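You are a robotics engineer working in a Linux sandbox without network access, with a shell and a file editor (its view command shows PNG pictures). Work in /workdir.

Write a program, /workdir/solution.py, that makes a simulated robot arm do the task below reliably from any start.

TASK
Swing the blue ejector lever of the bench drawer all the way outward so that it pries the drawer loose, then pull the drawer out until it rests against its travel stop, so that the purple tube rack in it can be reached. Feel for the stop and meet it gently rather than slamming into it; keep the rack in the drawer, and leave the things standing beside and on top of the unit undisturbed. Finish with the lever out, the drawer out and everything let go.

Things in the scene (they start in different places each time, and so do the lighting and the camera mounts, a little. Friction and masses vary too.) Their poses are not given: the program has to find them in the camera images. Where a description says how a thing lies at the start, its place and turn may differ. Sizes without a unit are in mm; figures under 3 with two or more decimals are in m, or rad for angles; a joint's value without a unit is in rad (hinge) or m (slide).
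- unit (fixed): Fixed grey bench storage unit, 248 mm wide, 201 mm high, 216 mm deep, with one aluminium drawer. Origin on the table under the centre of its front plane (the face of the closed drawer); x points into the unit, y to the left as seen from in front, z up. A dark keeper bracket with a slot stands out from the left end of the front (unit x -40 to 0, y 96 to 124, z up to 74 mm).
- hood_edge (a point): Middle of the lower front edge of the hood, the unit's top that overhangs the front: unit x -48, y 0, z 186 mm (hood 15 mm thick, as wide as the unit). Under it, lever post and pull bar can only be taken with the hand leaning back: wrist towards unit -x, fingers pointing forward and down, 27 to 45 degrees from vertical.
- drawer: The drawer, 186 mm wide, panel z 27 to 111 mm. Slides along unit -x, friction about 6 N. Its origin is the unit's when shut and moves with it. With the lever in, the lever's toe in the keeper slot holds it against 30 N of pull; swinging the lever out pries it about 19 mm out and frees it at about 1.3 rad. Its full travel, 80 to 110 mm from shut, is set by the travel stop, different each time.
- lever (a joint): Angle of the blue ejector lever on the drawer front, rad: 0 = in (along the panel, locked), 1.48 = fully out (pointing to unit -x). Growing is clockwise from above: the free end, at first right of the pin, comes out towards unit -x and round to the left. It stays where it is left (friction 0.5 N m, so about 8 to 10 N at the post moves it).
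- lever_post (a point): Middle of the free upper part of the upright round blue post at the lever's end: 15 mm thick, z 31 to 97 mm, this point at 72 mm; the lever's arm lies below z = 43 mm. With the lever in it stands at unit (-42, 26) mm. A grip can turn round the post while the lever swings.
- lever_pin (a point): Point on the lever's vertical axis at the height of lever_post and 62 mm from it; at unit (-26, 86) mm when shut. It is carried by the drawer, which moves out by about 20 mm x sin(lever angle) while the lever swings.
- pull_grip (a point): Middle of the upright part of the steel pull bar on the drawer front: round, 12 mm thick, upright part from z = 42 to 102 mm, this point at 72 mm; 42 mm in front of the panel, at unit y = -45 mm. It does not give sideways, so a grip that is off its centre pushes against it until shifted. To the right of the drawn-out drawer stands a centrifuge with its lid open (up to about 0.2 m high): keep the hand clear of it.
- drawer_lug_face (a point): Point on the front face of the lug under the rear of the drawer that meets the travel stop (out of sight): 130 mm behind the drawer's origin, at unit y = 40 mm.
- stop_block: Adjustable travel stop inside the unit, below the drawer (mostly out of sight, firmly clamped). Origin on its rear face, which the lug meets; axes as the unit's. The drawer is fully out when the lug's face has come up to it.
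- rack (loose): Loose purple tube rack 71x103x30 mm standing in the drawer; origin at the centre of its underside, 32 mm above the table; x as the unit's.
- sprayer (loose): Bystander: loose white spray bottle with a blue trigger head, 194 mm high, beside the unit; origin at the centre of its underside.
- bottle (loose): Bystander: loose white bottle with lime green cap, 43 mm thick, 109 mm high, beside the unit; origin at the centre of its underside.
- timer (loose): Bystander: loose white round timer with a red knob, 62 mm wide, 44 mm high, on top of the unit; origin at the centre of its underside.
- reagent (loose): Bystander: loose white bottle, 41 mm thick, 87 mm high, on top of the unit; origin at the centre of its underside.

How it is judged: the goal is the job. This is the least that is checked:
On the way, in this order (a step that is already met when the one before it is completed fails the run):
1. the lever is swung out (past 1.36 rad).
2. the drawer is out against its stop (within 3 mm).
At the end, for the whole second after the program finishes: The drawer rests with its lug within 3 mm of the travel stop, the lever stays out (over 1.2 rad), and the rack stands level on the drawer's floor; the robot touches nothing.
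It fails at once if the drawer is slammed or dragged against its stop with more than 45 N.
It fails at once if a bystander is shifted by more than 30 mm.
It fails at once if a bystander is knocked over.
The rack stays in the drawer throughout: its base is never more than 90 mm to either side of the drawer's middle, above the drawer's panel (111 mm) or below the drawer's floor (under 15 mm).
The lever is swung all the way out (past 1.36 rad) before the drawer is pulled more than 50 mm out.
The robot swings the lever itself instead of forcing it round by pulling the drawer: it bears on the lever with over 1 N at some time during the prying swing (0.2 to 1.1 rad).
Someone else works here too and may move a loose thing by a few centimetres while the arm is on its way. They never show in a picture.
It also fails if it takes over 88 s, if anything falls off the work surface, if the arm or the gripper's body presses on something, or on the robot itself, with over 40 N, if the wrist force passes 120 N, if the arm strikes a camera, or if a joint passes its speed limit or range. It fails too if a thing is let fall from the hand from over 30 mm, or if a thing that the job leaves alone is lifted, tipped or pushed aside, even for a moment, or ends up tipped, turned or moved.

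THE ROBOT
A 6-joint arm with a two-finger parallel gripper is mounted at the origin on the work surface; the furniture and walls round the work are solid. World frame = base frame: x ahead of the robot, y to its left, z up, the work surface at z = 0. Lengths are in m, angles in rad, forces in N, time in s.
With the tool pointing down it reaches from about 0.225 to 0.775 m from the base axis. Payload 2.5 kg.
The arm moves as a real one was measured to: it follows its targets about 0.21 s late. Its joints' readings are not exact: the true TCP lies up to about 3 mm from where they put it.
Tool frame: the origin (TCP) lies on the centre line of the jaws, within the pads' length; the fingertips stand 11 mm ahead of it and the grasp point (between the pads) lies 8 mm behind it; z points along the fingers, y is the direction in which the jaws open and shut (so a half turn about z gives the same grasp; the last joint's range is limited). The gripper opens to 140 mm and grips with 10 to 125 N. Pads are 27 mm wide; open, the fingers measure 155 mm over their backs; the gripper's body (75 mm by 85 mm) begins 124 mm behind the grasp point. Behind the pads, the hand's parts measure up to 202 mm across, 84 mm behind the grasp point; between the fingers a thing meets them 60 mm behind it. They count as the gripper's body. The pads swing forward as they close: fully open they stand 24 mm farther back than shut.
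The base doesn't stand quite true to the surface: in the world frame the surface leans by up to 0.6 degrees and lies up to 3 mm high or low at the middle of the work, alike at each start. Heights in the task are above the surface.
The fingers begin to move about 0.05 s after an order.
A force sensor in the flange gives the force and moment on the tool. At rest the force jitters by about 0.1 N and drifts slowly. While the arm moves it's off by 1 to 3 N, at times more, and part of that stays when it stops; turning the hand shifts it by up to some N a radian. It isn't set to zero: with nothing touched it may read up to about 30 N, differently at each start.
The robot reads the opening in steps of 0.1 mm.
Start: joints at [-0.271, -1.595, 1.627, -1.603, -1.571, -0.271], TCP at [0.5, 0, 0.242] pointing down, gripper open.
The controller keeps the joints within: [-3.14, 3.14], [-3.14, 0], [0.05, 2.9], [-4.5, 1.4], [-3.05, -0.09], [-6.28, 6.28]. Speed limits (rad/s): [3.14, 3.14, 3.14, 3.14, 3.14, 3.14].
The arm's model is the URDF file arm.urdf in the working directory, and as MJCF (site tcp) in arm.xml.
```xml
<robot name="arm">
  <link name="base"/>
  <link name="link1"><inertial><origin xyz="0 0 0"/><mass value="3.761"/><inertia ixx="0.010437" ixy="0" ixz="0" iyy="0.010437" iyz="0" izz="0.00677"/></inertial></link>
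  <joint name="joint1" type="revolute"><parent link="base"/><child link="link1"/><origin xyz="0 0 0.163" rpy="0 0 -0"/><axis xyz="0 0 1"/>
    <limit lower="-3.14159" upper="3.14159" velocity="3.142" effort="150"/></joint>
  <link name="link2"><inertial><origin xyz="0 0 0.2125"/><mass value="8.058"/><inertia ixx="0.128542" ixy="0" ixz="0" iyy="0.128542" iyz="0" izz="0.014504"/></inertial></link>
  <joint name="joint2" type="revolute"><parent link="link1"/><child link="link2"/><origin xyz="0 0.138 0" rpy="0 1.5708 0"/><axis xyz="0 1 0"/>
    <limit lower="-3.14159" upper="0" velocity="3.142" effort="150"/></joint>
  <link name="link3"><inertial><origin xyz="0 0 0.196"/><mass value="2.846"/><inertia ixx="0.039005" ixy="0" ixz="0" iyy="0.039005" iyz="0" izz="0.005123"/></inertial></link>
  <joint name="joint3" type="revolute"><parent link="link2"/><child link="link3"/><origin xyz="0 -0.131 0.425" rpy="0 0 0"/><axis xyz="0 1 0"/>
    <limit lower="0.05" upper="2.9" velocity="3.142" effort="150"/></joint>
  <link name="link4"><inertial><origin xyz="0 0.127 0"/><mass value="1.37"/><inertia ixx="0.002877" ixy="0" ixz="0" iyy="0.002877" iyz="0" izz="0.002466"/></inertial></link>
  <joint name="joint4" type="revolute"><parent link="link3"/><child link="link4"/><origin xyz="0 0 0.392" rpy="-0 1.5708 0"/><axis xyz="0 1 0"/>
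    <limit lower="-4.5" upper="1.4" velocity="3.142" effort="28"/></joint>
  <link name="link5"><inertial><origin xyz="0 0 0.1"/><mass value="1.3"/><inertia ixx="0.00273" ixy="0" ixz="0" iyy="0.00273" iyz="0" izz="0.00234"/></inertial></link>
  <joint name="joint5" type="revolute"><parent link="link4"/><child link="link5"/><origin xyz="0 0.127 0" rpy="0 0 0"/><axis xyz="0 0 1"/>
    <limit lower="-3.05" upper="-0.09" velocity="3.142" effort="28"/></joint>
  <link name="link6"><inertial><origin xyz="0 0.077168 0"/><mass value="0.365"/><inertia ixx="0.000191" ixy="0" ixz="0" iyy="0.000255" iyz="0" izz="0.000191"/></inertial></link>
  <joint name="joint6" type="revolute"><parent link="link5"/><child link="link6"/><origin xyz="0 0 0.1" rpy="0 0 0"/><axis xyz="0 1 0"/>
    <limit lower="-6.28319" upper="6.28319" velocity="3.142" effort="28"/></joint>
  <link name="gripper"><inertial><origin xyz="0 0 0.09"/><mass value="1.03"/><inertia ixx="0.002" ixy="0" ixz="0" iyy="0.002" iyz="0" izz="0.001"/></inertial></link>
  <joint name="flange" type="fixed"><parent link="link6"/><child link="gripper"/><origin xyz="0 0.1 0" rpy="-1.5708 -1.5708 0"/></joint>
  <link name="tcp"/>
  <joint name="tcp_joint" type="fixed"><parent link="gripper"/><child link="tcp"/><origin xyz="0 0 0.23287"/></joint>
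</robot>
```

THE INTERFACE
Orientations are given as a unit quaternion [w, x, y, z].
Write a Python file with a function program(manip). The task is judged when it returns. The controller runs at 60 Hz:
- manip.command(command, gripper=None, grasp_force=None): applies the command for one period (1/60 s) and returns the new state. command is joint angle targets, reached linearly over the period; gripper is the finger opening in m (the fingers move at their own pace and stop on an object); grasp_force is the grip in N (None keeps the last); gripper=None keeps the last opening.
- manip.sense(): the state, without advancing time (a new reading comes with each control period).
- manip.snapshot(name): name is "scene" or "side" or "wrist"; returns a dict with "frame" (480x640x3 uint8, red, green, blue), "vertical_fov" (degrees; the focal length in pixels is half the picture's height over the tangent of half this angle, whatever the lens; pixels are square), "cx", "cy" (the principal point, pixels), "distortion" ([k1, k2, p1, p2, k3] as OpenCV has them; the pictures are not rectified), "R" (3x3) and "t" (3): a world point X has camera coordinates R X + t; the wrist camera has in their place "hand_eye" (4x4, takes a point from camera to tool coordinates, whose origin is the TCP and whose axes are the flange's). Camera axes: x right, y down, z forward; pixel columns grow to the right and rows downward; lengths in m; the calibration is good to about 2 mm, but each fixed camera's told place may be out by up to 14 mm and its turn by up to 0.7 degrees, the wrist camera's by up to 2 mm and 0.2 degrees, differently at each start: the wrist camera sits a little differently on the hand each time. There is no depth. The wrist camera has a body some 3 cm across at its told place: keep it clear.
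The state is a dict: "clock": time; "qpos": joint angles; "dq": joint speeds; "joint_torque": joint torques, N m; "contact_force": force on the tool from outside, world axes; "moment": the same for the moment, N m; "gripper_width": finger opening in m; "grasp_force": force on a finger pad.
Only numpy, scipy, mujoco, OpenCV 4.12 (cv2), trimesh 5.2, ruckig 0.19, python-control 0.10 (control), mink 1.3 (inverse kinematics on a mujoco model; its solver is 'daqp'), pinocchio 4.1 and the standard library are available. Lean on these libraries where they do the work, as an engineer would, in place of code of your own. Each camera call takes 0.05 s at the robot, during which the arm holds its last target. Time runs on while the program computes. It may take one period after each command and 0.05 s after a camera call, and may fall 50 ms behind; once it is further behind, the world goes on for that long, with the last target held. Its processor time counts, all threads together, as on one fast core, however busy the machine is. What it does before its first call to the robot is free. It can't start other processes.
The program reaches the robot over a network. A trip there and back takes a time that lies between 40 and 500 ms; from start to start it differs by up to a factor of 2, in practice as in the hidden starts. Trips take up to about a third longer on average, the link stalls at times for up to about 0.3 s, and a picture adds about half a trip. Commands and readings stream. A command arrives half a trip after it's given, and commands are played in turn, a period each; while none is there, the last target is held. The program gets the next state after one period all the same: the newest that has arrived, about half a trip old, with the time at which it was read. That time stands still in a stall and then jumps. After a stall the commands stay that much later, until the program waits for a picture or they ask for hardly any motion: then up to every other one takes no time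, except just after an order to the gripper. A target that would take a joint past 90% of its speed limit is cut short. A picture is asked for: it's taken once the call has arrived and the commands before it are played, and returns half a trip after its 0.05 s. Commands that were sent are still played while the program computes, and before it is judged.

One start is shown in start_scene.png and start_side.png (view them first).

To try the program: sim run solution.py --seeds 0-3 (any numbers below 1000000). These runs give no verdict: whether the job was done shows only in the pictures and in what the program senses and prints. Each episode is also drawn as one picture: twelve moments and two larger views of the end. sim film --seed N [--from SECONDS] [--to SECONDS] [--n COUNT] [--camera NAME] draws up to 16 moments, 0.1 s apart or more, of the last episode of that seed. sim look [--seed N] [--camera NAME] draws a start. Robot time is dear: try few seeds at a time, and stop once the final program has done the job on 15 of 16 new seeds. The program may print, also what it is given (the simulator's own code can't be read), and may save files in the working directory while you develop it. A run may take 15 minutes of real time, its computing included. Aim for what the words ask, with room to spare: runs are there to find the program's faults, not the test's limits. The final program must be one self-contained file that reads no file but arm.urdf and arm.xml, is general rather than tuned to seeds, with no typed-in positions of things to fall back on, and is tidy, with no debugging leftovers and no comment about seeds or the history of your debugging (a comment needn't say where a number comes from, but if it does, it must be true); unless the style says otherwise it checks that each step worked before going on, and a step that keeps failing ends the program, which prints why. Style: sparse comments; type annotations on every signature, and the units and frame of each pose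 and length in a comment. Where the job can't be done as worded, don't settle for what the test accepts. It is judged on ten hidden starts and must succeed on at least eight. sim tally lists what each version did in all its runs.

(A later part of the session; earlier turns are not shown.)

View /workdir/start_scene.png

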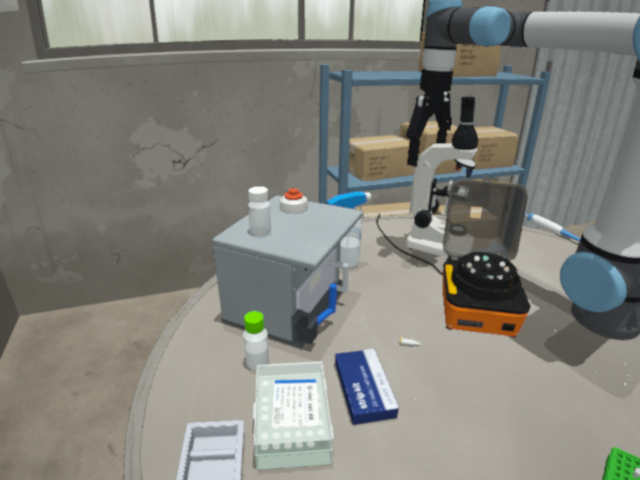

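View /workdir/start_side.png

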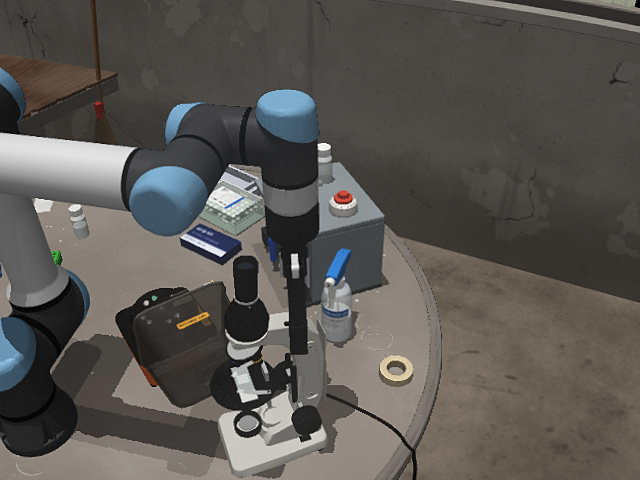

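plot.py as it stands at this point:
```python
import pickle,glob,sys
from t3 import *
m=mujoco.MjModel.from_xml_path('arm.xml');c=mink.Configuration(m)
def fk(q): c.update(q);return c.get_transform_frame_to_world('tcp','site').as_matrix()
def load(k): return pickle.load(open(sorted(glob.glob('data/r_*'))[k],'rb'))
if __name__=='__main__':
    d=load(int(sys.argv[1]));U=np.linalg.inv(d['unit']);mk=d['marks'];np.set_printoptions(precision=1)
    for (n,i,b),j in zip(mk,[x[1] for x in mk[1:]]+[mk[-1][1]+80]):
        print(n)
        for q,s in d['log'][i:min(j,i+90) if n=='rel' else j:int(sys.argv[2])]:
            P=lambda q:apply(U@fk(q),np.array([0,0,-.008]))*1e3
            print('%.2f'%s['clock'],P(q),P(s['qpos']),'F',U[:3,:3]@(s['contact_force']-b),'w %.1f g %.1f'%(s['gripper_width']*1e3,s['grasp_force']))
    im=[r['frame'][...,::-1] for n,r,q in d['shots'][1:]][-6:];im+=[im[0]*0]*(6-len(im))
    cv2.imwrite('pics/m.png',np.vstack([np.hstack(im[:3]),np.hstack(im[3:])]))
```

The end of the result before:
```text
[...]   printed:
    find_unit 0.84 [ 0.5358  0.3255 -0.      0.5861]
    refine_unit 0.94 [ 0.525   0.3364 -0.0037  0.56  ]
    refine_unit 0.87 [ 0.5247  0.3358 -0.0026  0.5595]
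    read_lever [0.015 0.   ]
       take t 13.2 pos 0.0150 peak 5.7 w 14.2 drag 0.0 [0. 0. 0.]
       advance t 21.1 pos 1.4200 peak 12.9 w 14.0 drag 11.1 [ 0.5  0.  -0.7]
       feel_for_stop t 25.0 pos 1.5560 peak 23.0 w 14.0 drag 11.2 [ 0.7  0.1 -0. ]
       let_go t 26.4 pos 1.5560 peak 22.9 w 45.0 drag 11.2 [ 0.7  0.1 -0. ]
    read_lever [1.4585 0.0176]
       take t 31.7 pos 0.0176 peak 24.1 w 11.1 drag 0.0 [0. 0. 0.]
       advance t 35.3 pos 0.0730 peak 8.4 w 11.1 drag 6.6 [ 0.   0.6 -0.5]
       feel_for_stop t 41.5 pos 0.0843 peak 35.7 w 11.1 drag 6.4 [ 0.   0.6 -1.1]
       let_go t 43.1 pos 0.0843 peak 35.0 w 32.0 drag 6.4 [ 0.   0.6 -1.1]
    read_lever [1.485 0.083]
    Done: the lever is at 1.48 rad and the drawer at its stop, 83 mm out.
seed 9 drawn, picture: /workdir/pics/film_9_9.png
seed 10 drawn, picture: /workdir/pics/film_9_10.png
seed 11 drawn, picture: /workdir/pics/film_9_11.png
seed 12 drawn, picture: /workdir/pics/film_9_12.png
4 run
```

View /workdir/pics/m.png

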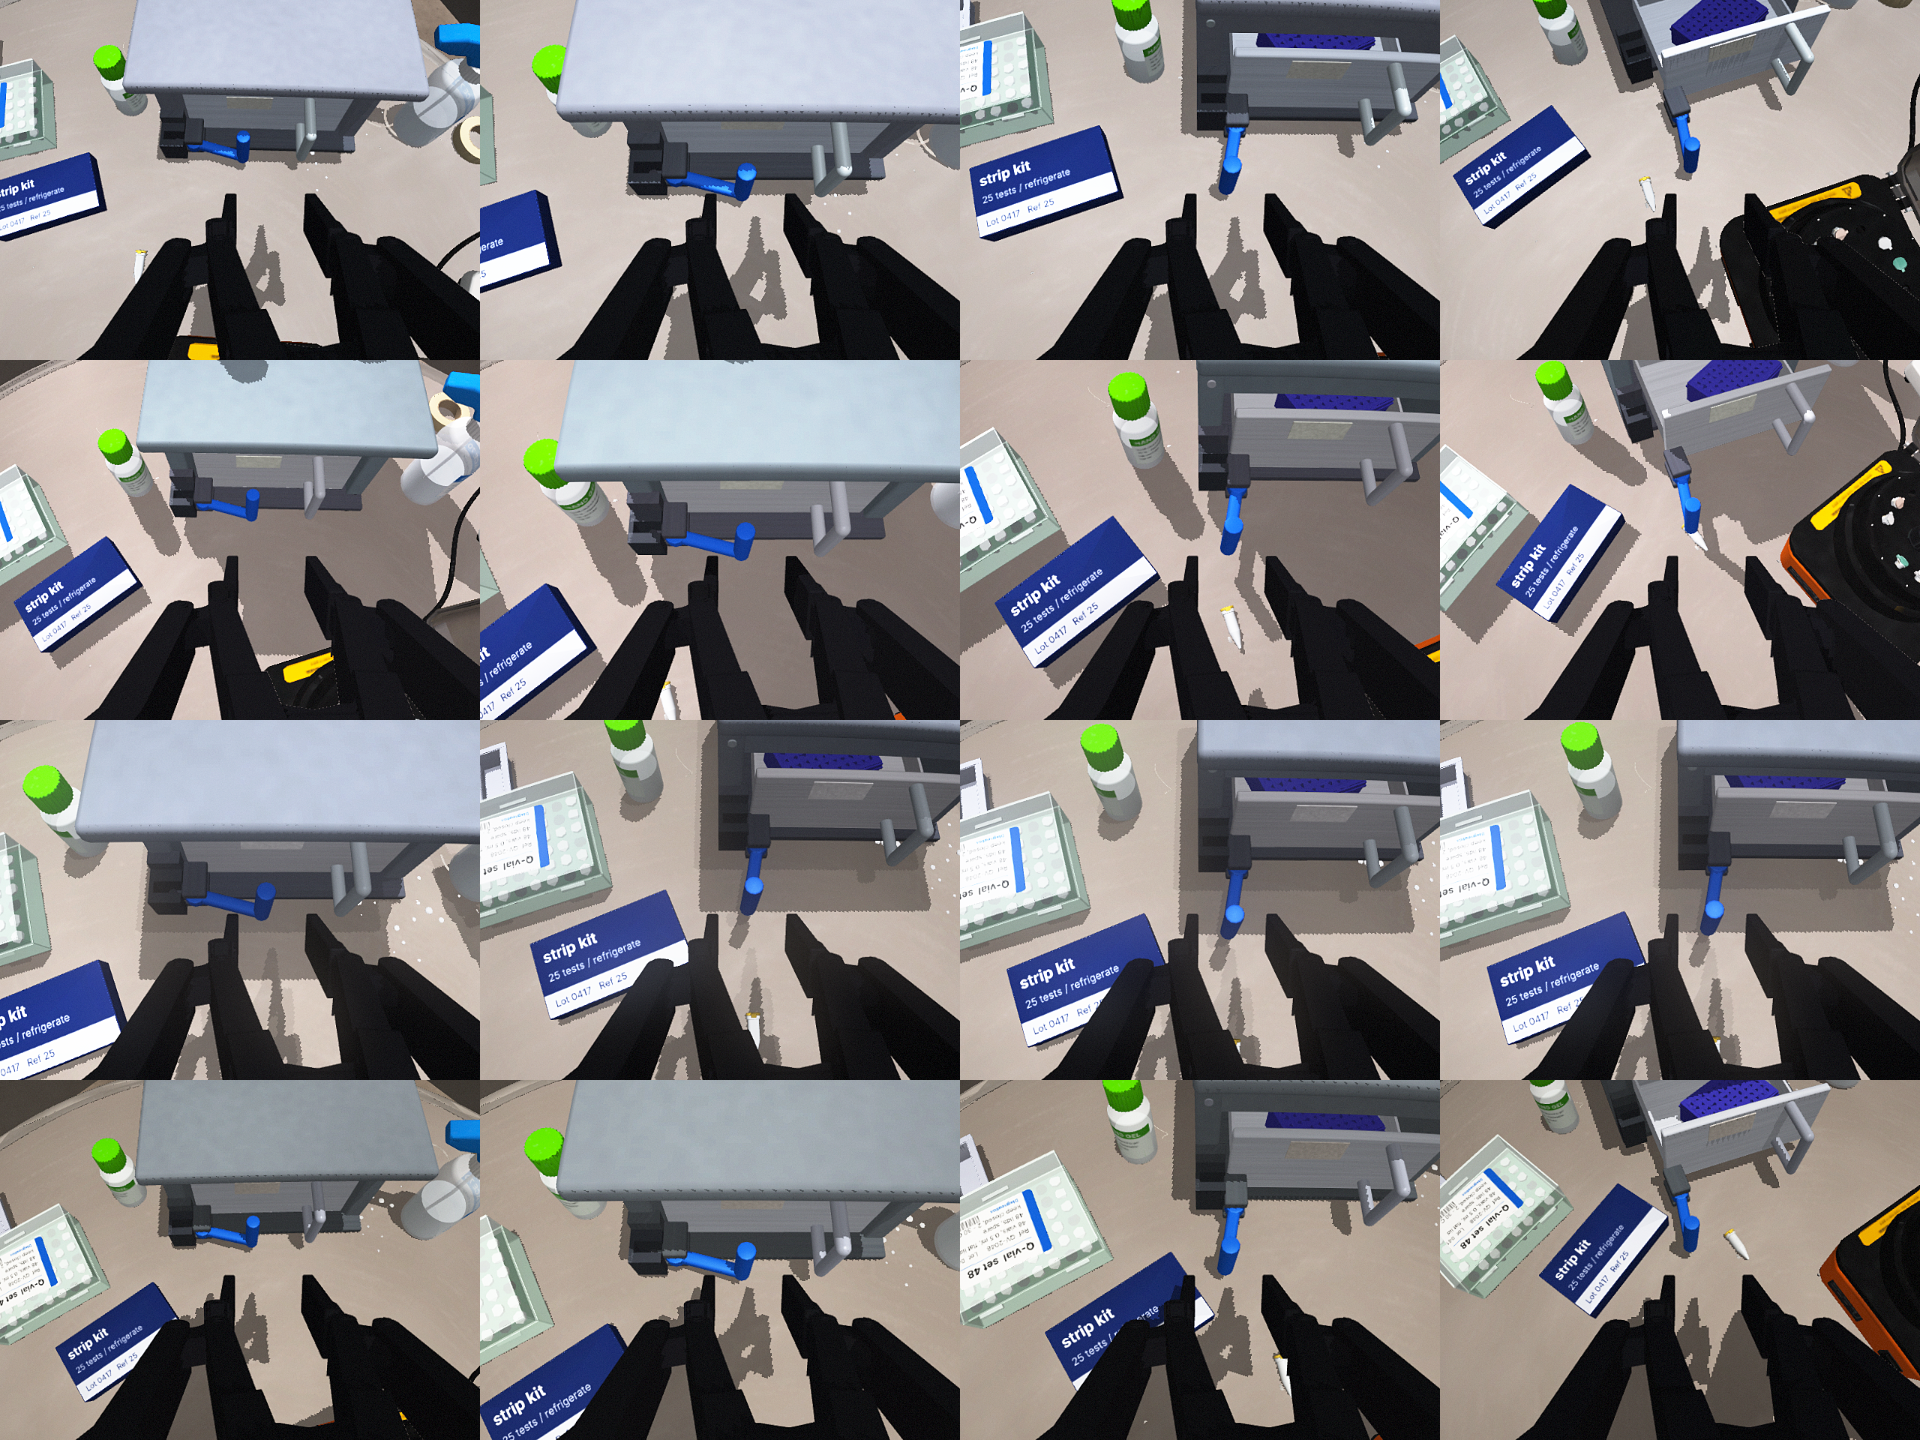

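```bash
cd /workdir; cat > t7.py <<'E'
from plot import *
rows=[]
for k in range(-4,0):
    d=load(k);r=[]
    for n,s,q in d['shots'][2:][:3]:
        v=View(s,fk(q));c=s['frame'][130:330,280:420,::-1];h=cv2.cvtColor(c,cv2.COLOR_BGR2HSV);f=c.astype(float);m=(f[...,0]-f[...,2])/(f[...,0]+10)>.4
        print(k,np.percentile(h[m],[3,50,97],axis=0).T.tolist())
        r+=[c,cv2.cvtColor(v.blue[130:330,280:420],cv2.COLOR_GRAY2BGR)]
    rows.append(np.hstack(r))
cv2.imwrite('pics/m.png',cv2.resize(np.vstack(rows),None,fx=2,fy=2,interpolation=cv2.INTER_NEAREST))
d=load(-3);U=np.linalg.inv(d['unit']);np.set_printoptions(precision=1)
for a,b,mk in ((-55,20,5),(-60,20,7)):
  n,i,bias=d['marks'][mk];print(n)
  for q,s in d['log'][i+a:i+b:3]:
    P=lambda q:apply(U@fk(q),np.array([0,0,-.008]))*1e3
    print('%.2f'%s['clock'],P(q),P(s['qpos']),'F',U[:3,:3]@(s['contact_force']-bias),'w %.1f g %.1f'%(s['gripper_width']*1e3,s['grasp_force']))
E
python t7.py
```

View /workdir/pics/m.png

```text
-4 [[102.0, 110.0, 113.0], [170.0, 222.0, 255.0], [63.24000000000004, 187.0, 255.0]]
-4 [[103.0, 109.0, 113.0], [162.0, 221.0, 255.0], [16.0, 240.0, 255.0]]
-4 [[105.0, 110.0, 114.0], [180.45999999999998, 224.0, 255.0], [13.0, 186.0, 255.0]]
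-3 [[109.0, 110.0, 113.0], [171.0, 225.0, 246.0], [105.0, 203.0, 218.0]]
-3 [[105.0, 110.0, 114.0], [151.0, 222.0, 253.0], [90.91, 194.0, 255.0]]
-3 [[104.0, 110.0, 114.0], [154.07999999999998, 221.0, 251.0], [119.0, 212.0, 255.0]]
-2 [[110.0, 112.0, 114.0], [160.0, 199.0, 214.0], [87.0, 147.0, 167.0]]
-2 [[107.0, 112.0, 116.0], [129.0, 185.0, 210.0], [79.81, 142.0, 251.0]]
-2 [[106.0, 112.0, 116.0], [135.0, 188.0, 210.05999999999995], [86.0, 157.0, 253.0]]
-1 [[105.0, 109.0, 111.0], [182.0, 221.0, 251.0], [100.0, 231.0, 251.0]]
-1 [[107.0, 110.0, 116.0], [155.0, 219.0, 253.34000000000015], [43.0, 118.0, 243.34000000000015]]
-1 [[108.0, 109.0, 117.0], [157.0, 227.0, 255.0], [13.0, 112.0, 235.0]]
advance
31.64 [-59.6 -45.   75. ] [-59.7 -45.   75.2] F [-0.   0.3 -0.1] w 45.0 g 0.0
31.68 [-59.6 -45.   75. ] [-59.7 -45.   75.1] F [-0.2 -0.  -0.2] w 45.0 g 0.0
31.74 [-59.6 -45.   75. ] [-59.6 -45.   75. ] F [ 0.   0.  -0.1] w 45.0 g 0.0
31.79 [-59.6 -45.   75. ] [-59.6 -45.   75. ] F [-0.2 -0.1  0.2] w 45.0 g 0.0
31.84 [-59.6 -45.   75. ] [-59.6 -45.   75. ] F [ 0.1  0.2 -0.1] w 45.0 g 0.0
31.89 [-59.6 -45.   75. ] [-59.6 -45.   75. ] F [ 0.1 -0.  -0.1] w 45.0 g 0.0
31.93 [-59.6 -45.   75. ] [-59.6 -45.   75. ] F [-0.2 -0.1  0.1] w 45.0 g 0.0
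31.99 [-59.6 -45.   75. ] [-59.6 -45.   75. ] F [-0.1  0.  -0.2] w 45.0 g 0.0
32.04 [-59.6 -45.   75. ] [-59.6 -45.   75. ] F [-0.1 -0.   0.1] w 45.0 g 0.0
32.09 [-59.6 -45.   75. ] [-59.6 -45.   75. ] F [-0.1  0.  -0.1] w 45.0 g 0.0
32.13 [-59.6 -45.   75. ] [-59.6 -45.   75. ] F [ 0.  -0.1  0. ] w 45.0 g 0.0
32.19 [-59.6 -45.   75. ] [-59.6 -45.   75. ] F [-0.1  0.   0. ] w 42.7 g 0.0
32.23 [-59.6 -45.   75. ] [-59.6 -45.   75. ] F [ 0.  -0.1  0.2] w 33.1 g 0.0
32.29 [-59.6 -45.   75. ] [-59.6 -45.   75. ] F [-0.2  0.1 -0. ] w 18.5 g 0.0
32.34 [-59.6 -45.   75. ] [-59.4 -42.8  75.1] F [ 1.5 16.  -0.8] w 11.1 g 20.6
32.38 [-59.6 -45.   75. ] [-59.4 -42.8  75.2] F [ 5.  17.9 -2.5] w 11.1 g 20.3
32.44 [-59.6 -45.   75. ] [-59.4 -42.8  75.2] F [ 4.9 17.7 -2.6] w 11.1 g 20.3
32.49 [-59.6 -45.   75. ] [-59.4 -42.8  75.2] F [ 5.1 17.6 -2.8] w 11.1 g 20.3
32.54 [-59.6 -45.   75. ] [-59.4 -42.8  75.2] F [ 5.  17.7 -2.7] w 11.1 g 20.3
32.58 [-59.6 -44.9  75. ] [-59.4 -42.8  75.2] F [ 4.9 17.4 -2.7] w 11.1 g 20.3
32.63 [-59.6 -44.9  75. ] [-59.4 -42.8  75.2] F [ 5.  17.6 -2.6] w 11.1 g 20.3
32.68 [-59.7 -44.8  75. ] [-59.4 -42.8  75.2] F [ 4.8 17.6 -2.7] w 11.1 g 20.3
32.73 [-59.8 -44.7  75. ] [-59.4 -42.8  75.2] F [ 5.  17.6 -2.8] w 11.1 g 20.3
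32.79 [-60.1 -44.6  74.9] [-59.4 -42.8  75.2] F [ 4.9 17.4 -2.7] w 11.1 g 20.3
32.84 [-60.3 -44.6  74.9] [-59.4 -42.8  75.1] F [ 5.  17.7 -2.7] w 11.1 g 20.3
rel
41.86 [-126.4  -42.5   74.5] [-124.9  -42.5   75.1] F [ 6.1 -0.4 -0.1] w 11.1 g 19.8
41.91 [-126.5  -42.5   74.5] [-125.   -42.5   75.1] F [ 6.1 -0.3  0.1] w 11.1 g 19.8
41.95 [-126.6  -42.5   74.5] [-125.1  -42.5   75. ] F [ 6.  -0.6  0.2] w 11.1 g 19.8
42.01 [-126.7  -42.5   74.5] [-125.2  -42.5   75. ] F [ 6.1 -0.  -0. ] w 11.1 g 19.8
42.06 [-126.8  -42.5   74.5] [-125.3  -42.5   75.1] F [ 6.4 -0.   0.3] w 11.1 g 19.8
42.11 [-126.9  -42.5   74.5] [-125.4  -42.5   75. ] F [ 6.2 -0.2  0.2] w 11.1 g 19.8
42.15 [-127.   -42.5   74.5] [-125.5  -42.5   75.1] F [6.1 0.  0.1] w 11.1 g 19.8
42.20 [-127.1  -42.5   74.5] [-125.6  -42.5   75. ] F [ 6.5 -0.3 -0.3] w 11.1 g 19.8
42.25 [-127.2  -42.5   74.5] [-125.6  -42.5   75.1] F [10.8 -0.1 -3.2] w 11.1 g 19.3
42.31 [-127.3  -42.5   74.5] [-125.7  -42.5   75.1] F [14.1 -0.6 -5.8] w 11.1 g 19.0
42.36 [-127.4  -42.5   74.5] [-125.7  -42.5   75.1] F [17.  -0.3 -7.5] w 11.1 g 18.7
42.40 [-127.4  -42.5   74.5] [-125.7  -42.5   75.1] F [19.4  0.  -9.3] w 11.1 g 18.5
42.46 [-127.4  -42.5   74.4] [-125.8  -42.5   75.1] F [ 22.4  -0.  -11.7] w 11.1 g 18.2
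42.51 [-127.4  -42.5   74.4] [-125.8  -42.5   75.1] F [ 25.6  -0.2 -13.4] w 11.1 g 18.0
42.55 [-127.4  -42.5   74.3] [-125.9  -42.5   75.1] F [ 27.6  -0.1 -15.3] w 11.1 g 17.7
42.61 [-127.4  -42.5   74.3] [-125.9  -42.5   75.2] F [ 29.4  -0.1 -16.4] w 11.1 g 17.6
42.66 [-127.4  -42.5   74.2] [-126.   -42.5   75.1] F [ 31.2   0.1 -17.6] w 11.1 g 17.4
42.71 [-127.4  -42.5   74.1] [-126.   -42.5   75.2] F [ 33.1   0.7 -18.8] w 11.1 g 17.2
42.76 [-127.4  -42.5   74.1] [-126.1  -42.5   75.1] F [ 33.    0.4 -18.8] w 11.1 g 17.1
42.81 [-127.4  -42.5   74. ] [-126.1  -42.5   75.1] F [ 33.5   0.5 -18.7] w 11.1 g 17.1
42.85 [-127.4  -42.5   73.9] [-126.1  -42.5   75.2] F [ 34.3   0.5 -19. ] w 11.1 g 17.1
42.90 [-127.4  -42.5   73.9] [-126.1  -42.5   75.1] F [ 34.    0.5 -18.5] w 11.1 g 17.1
42.96 [-127.4  -42.5   73.9] [-126.1  -42.5   75.1] F [ 33.2   0.3 -17.7] w 11.1 g 17.2
43.01 [-127.4  -42.5   73.9] [-126.1  -42.5   75.1] F [ 32.3   0.7 -16.6] w 11.1 g 17.3
43.05 [-127.4  -42.5   73.9] [-126.1  -42.5   75.1] F [ 31.1   0.6 -15.6] w 11.1 g 17.4
43.10 [-127.4  -42.5   73.9] [-126.1  -42.5   75.1] F [ 30.1   0.5 -14.3] w 11.1 g 17.6
43.16 [-127.4  -42.5   73.9] [-126.1  -42.5   75.1] F [ 28.4   0.3 -12.7] w 11.1 g 17.8
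```

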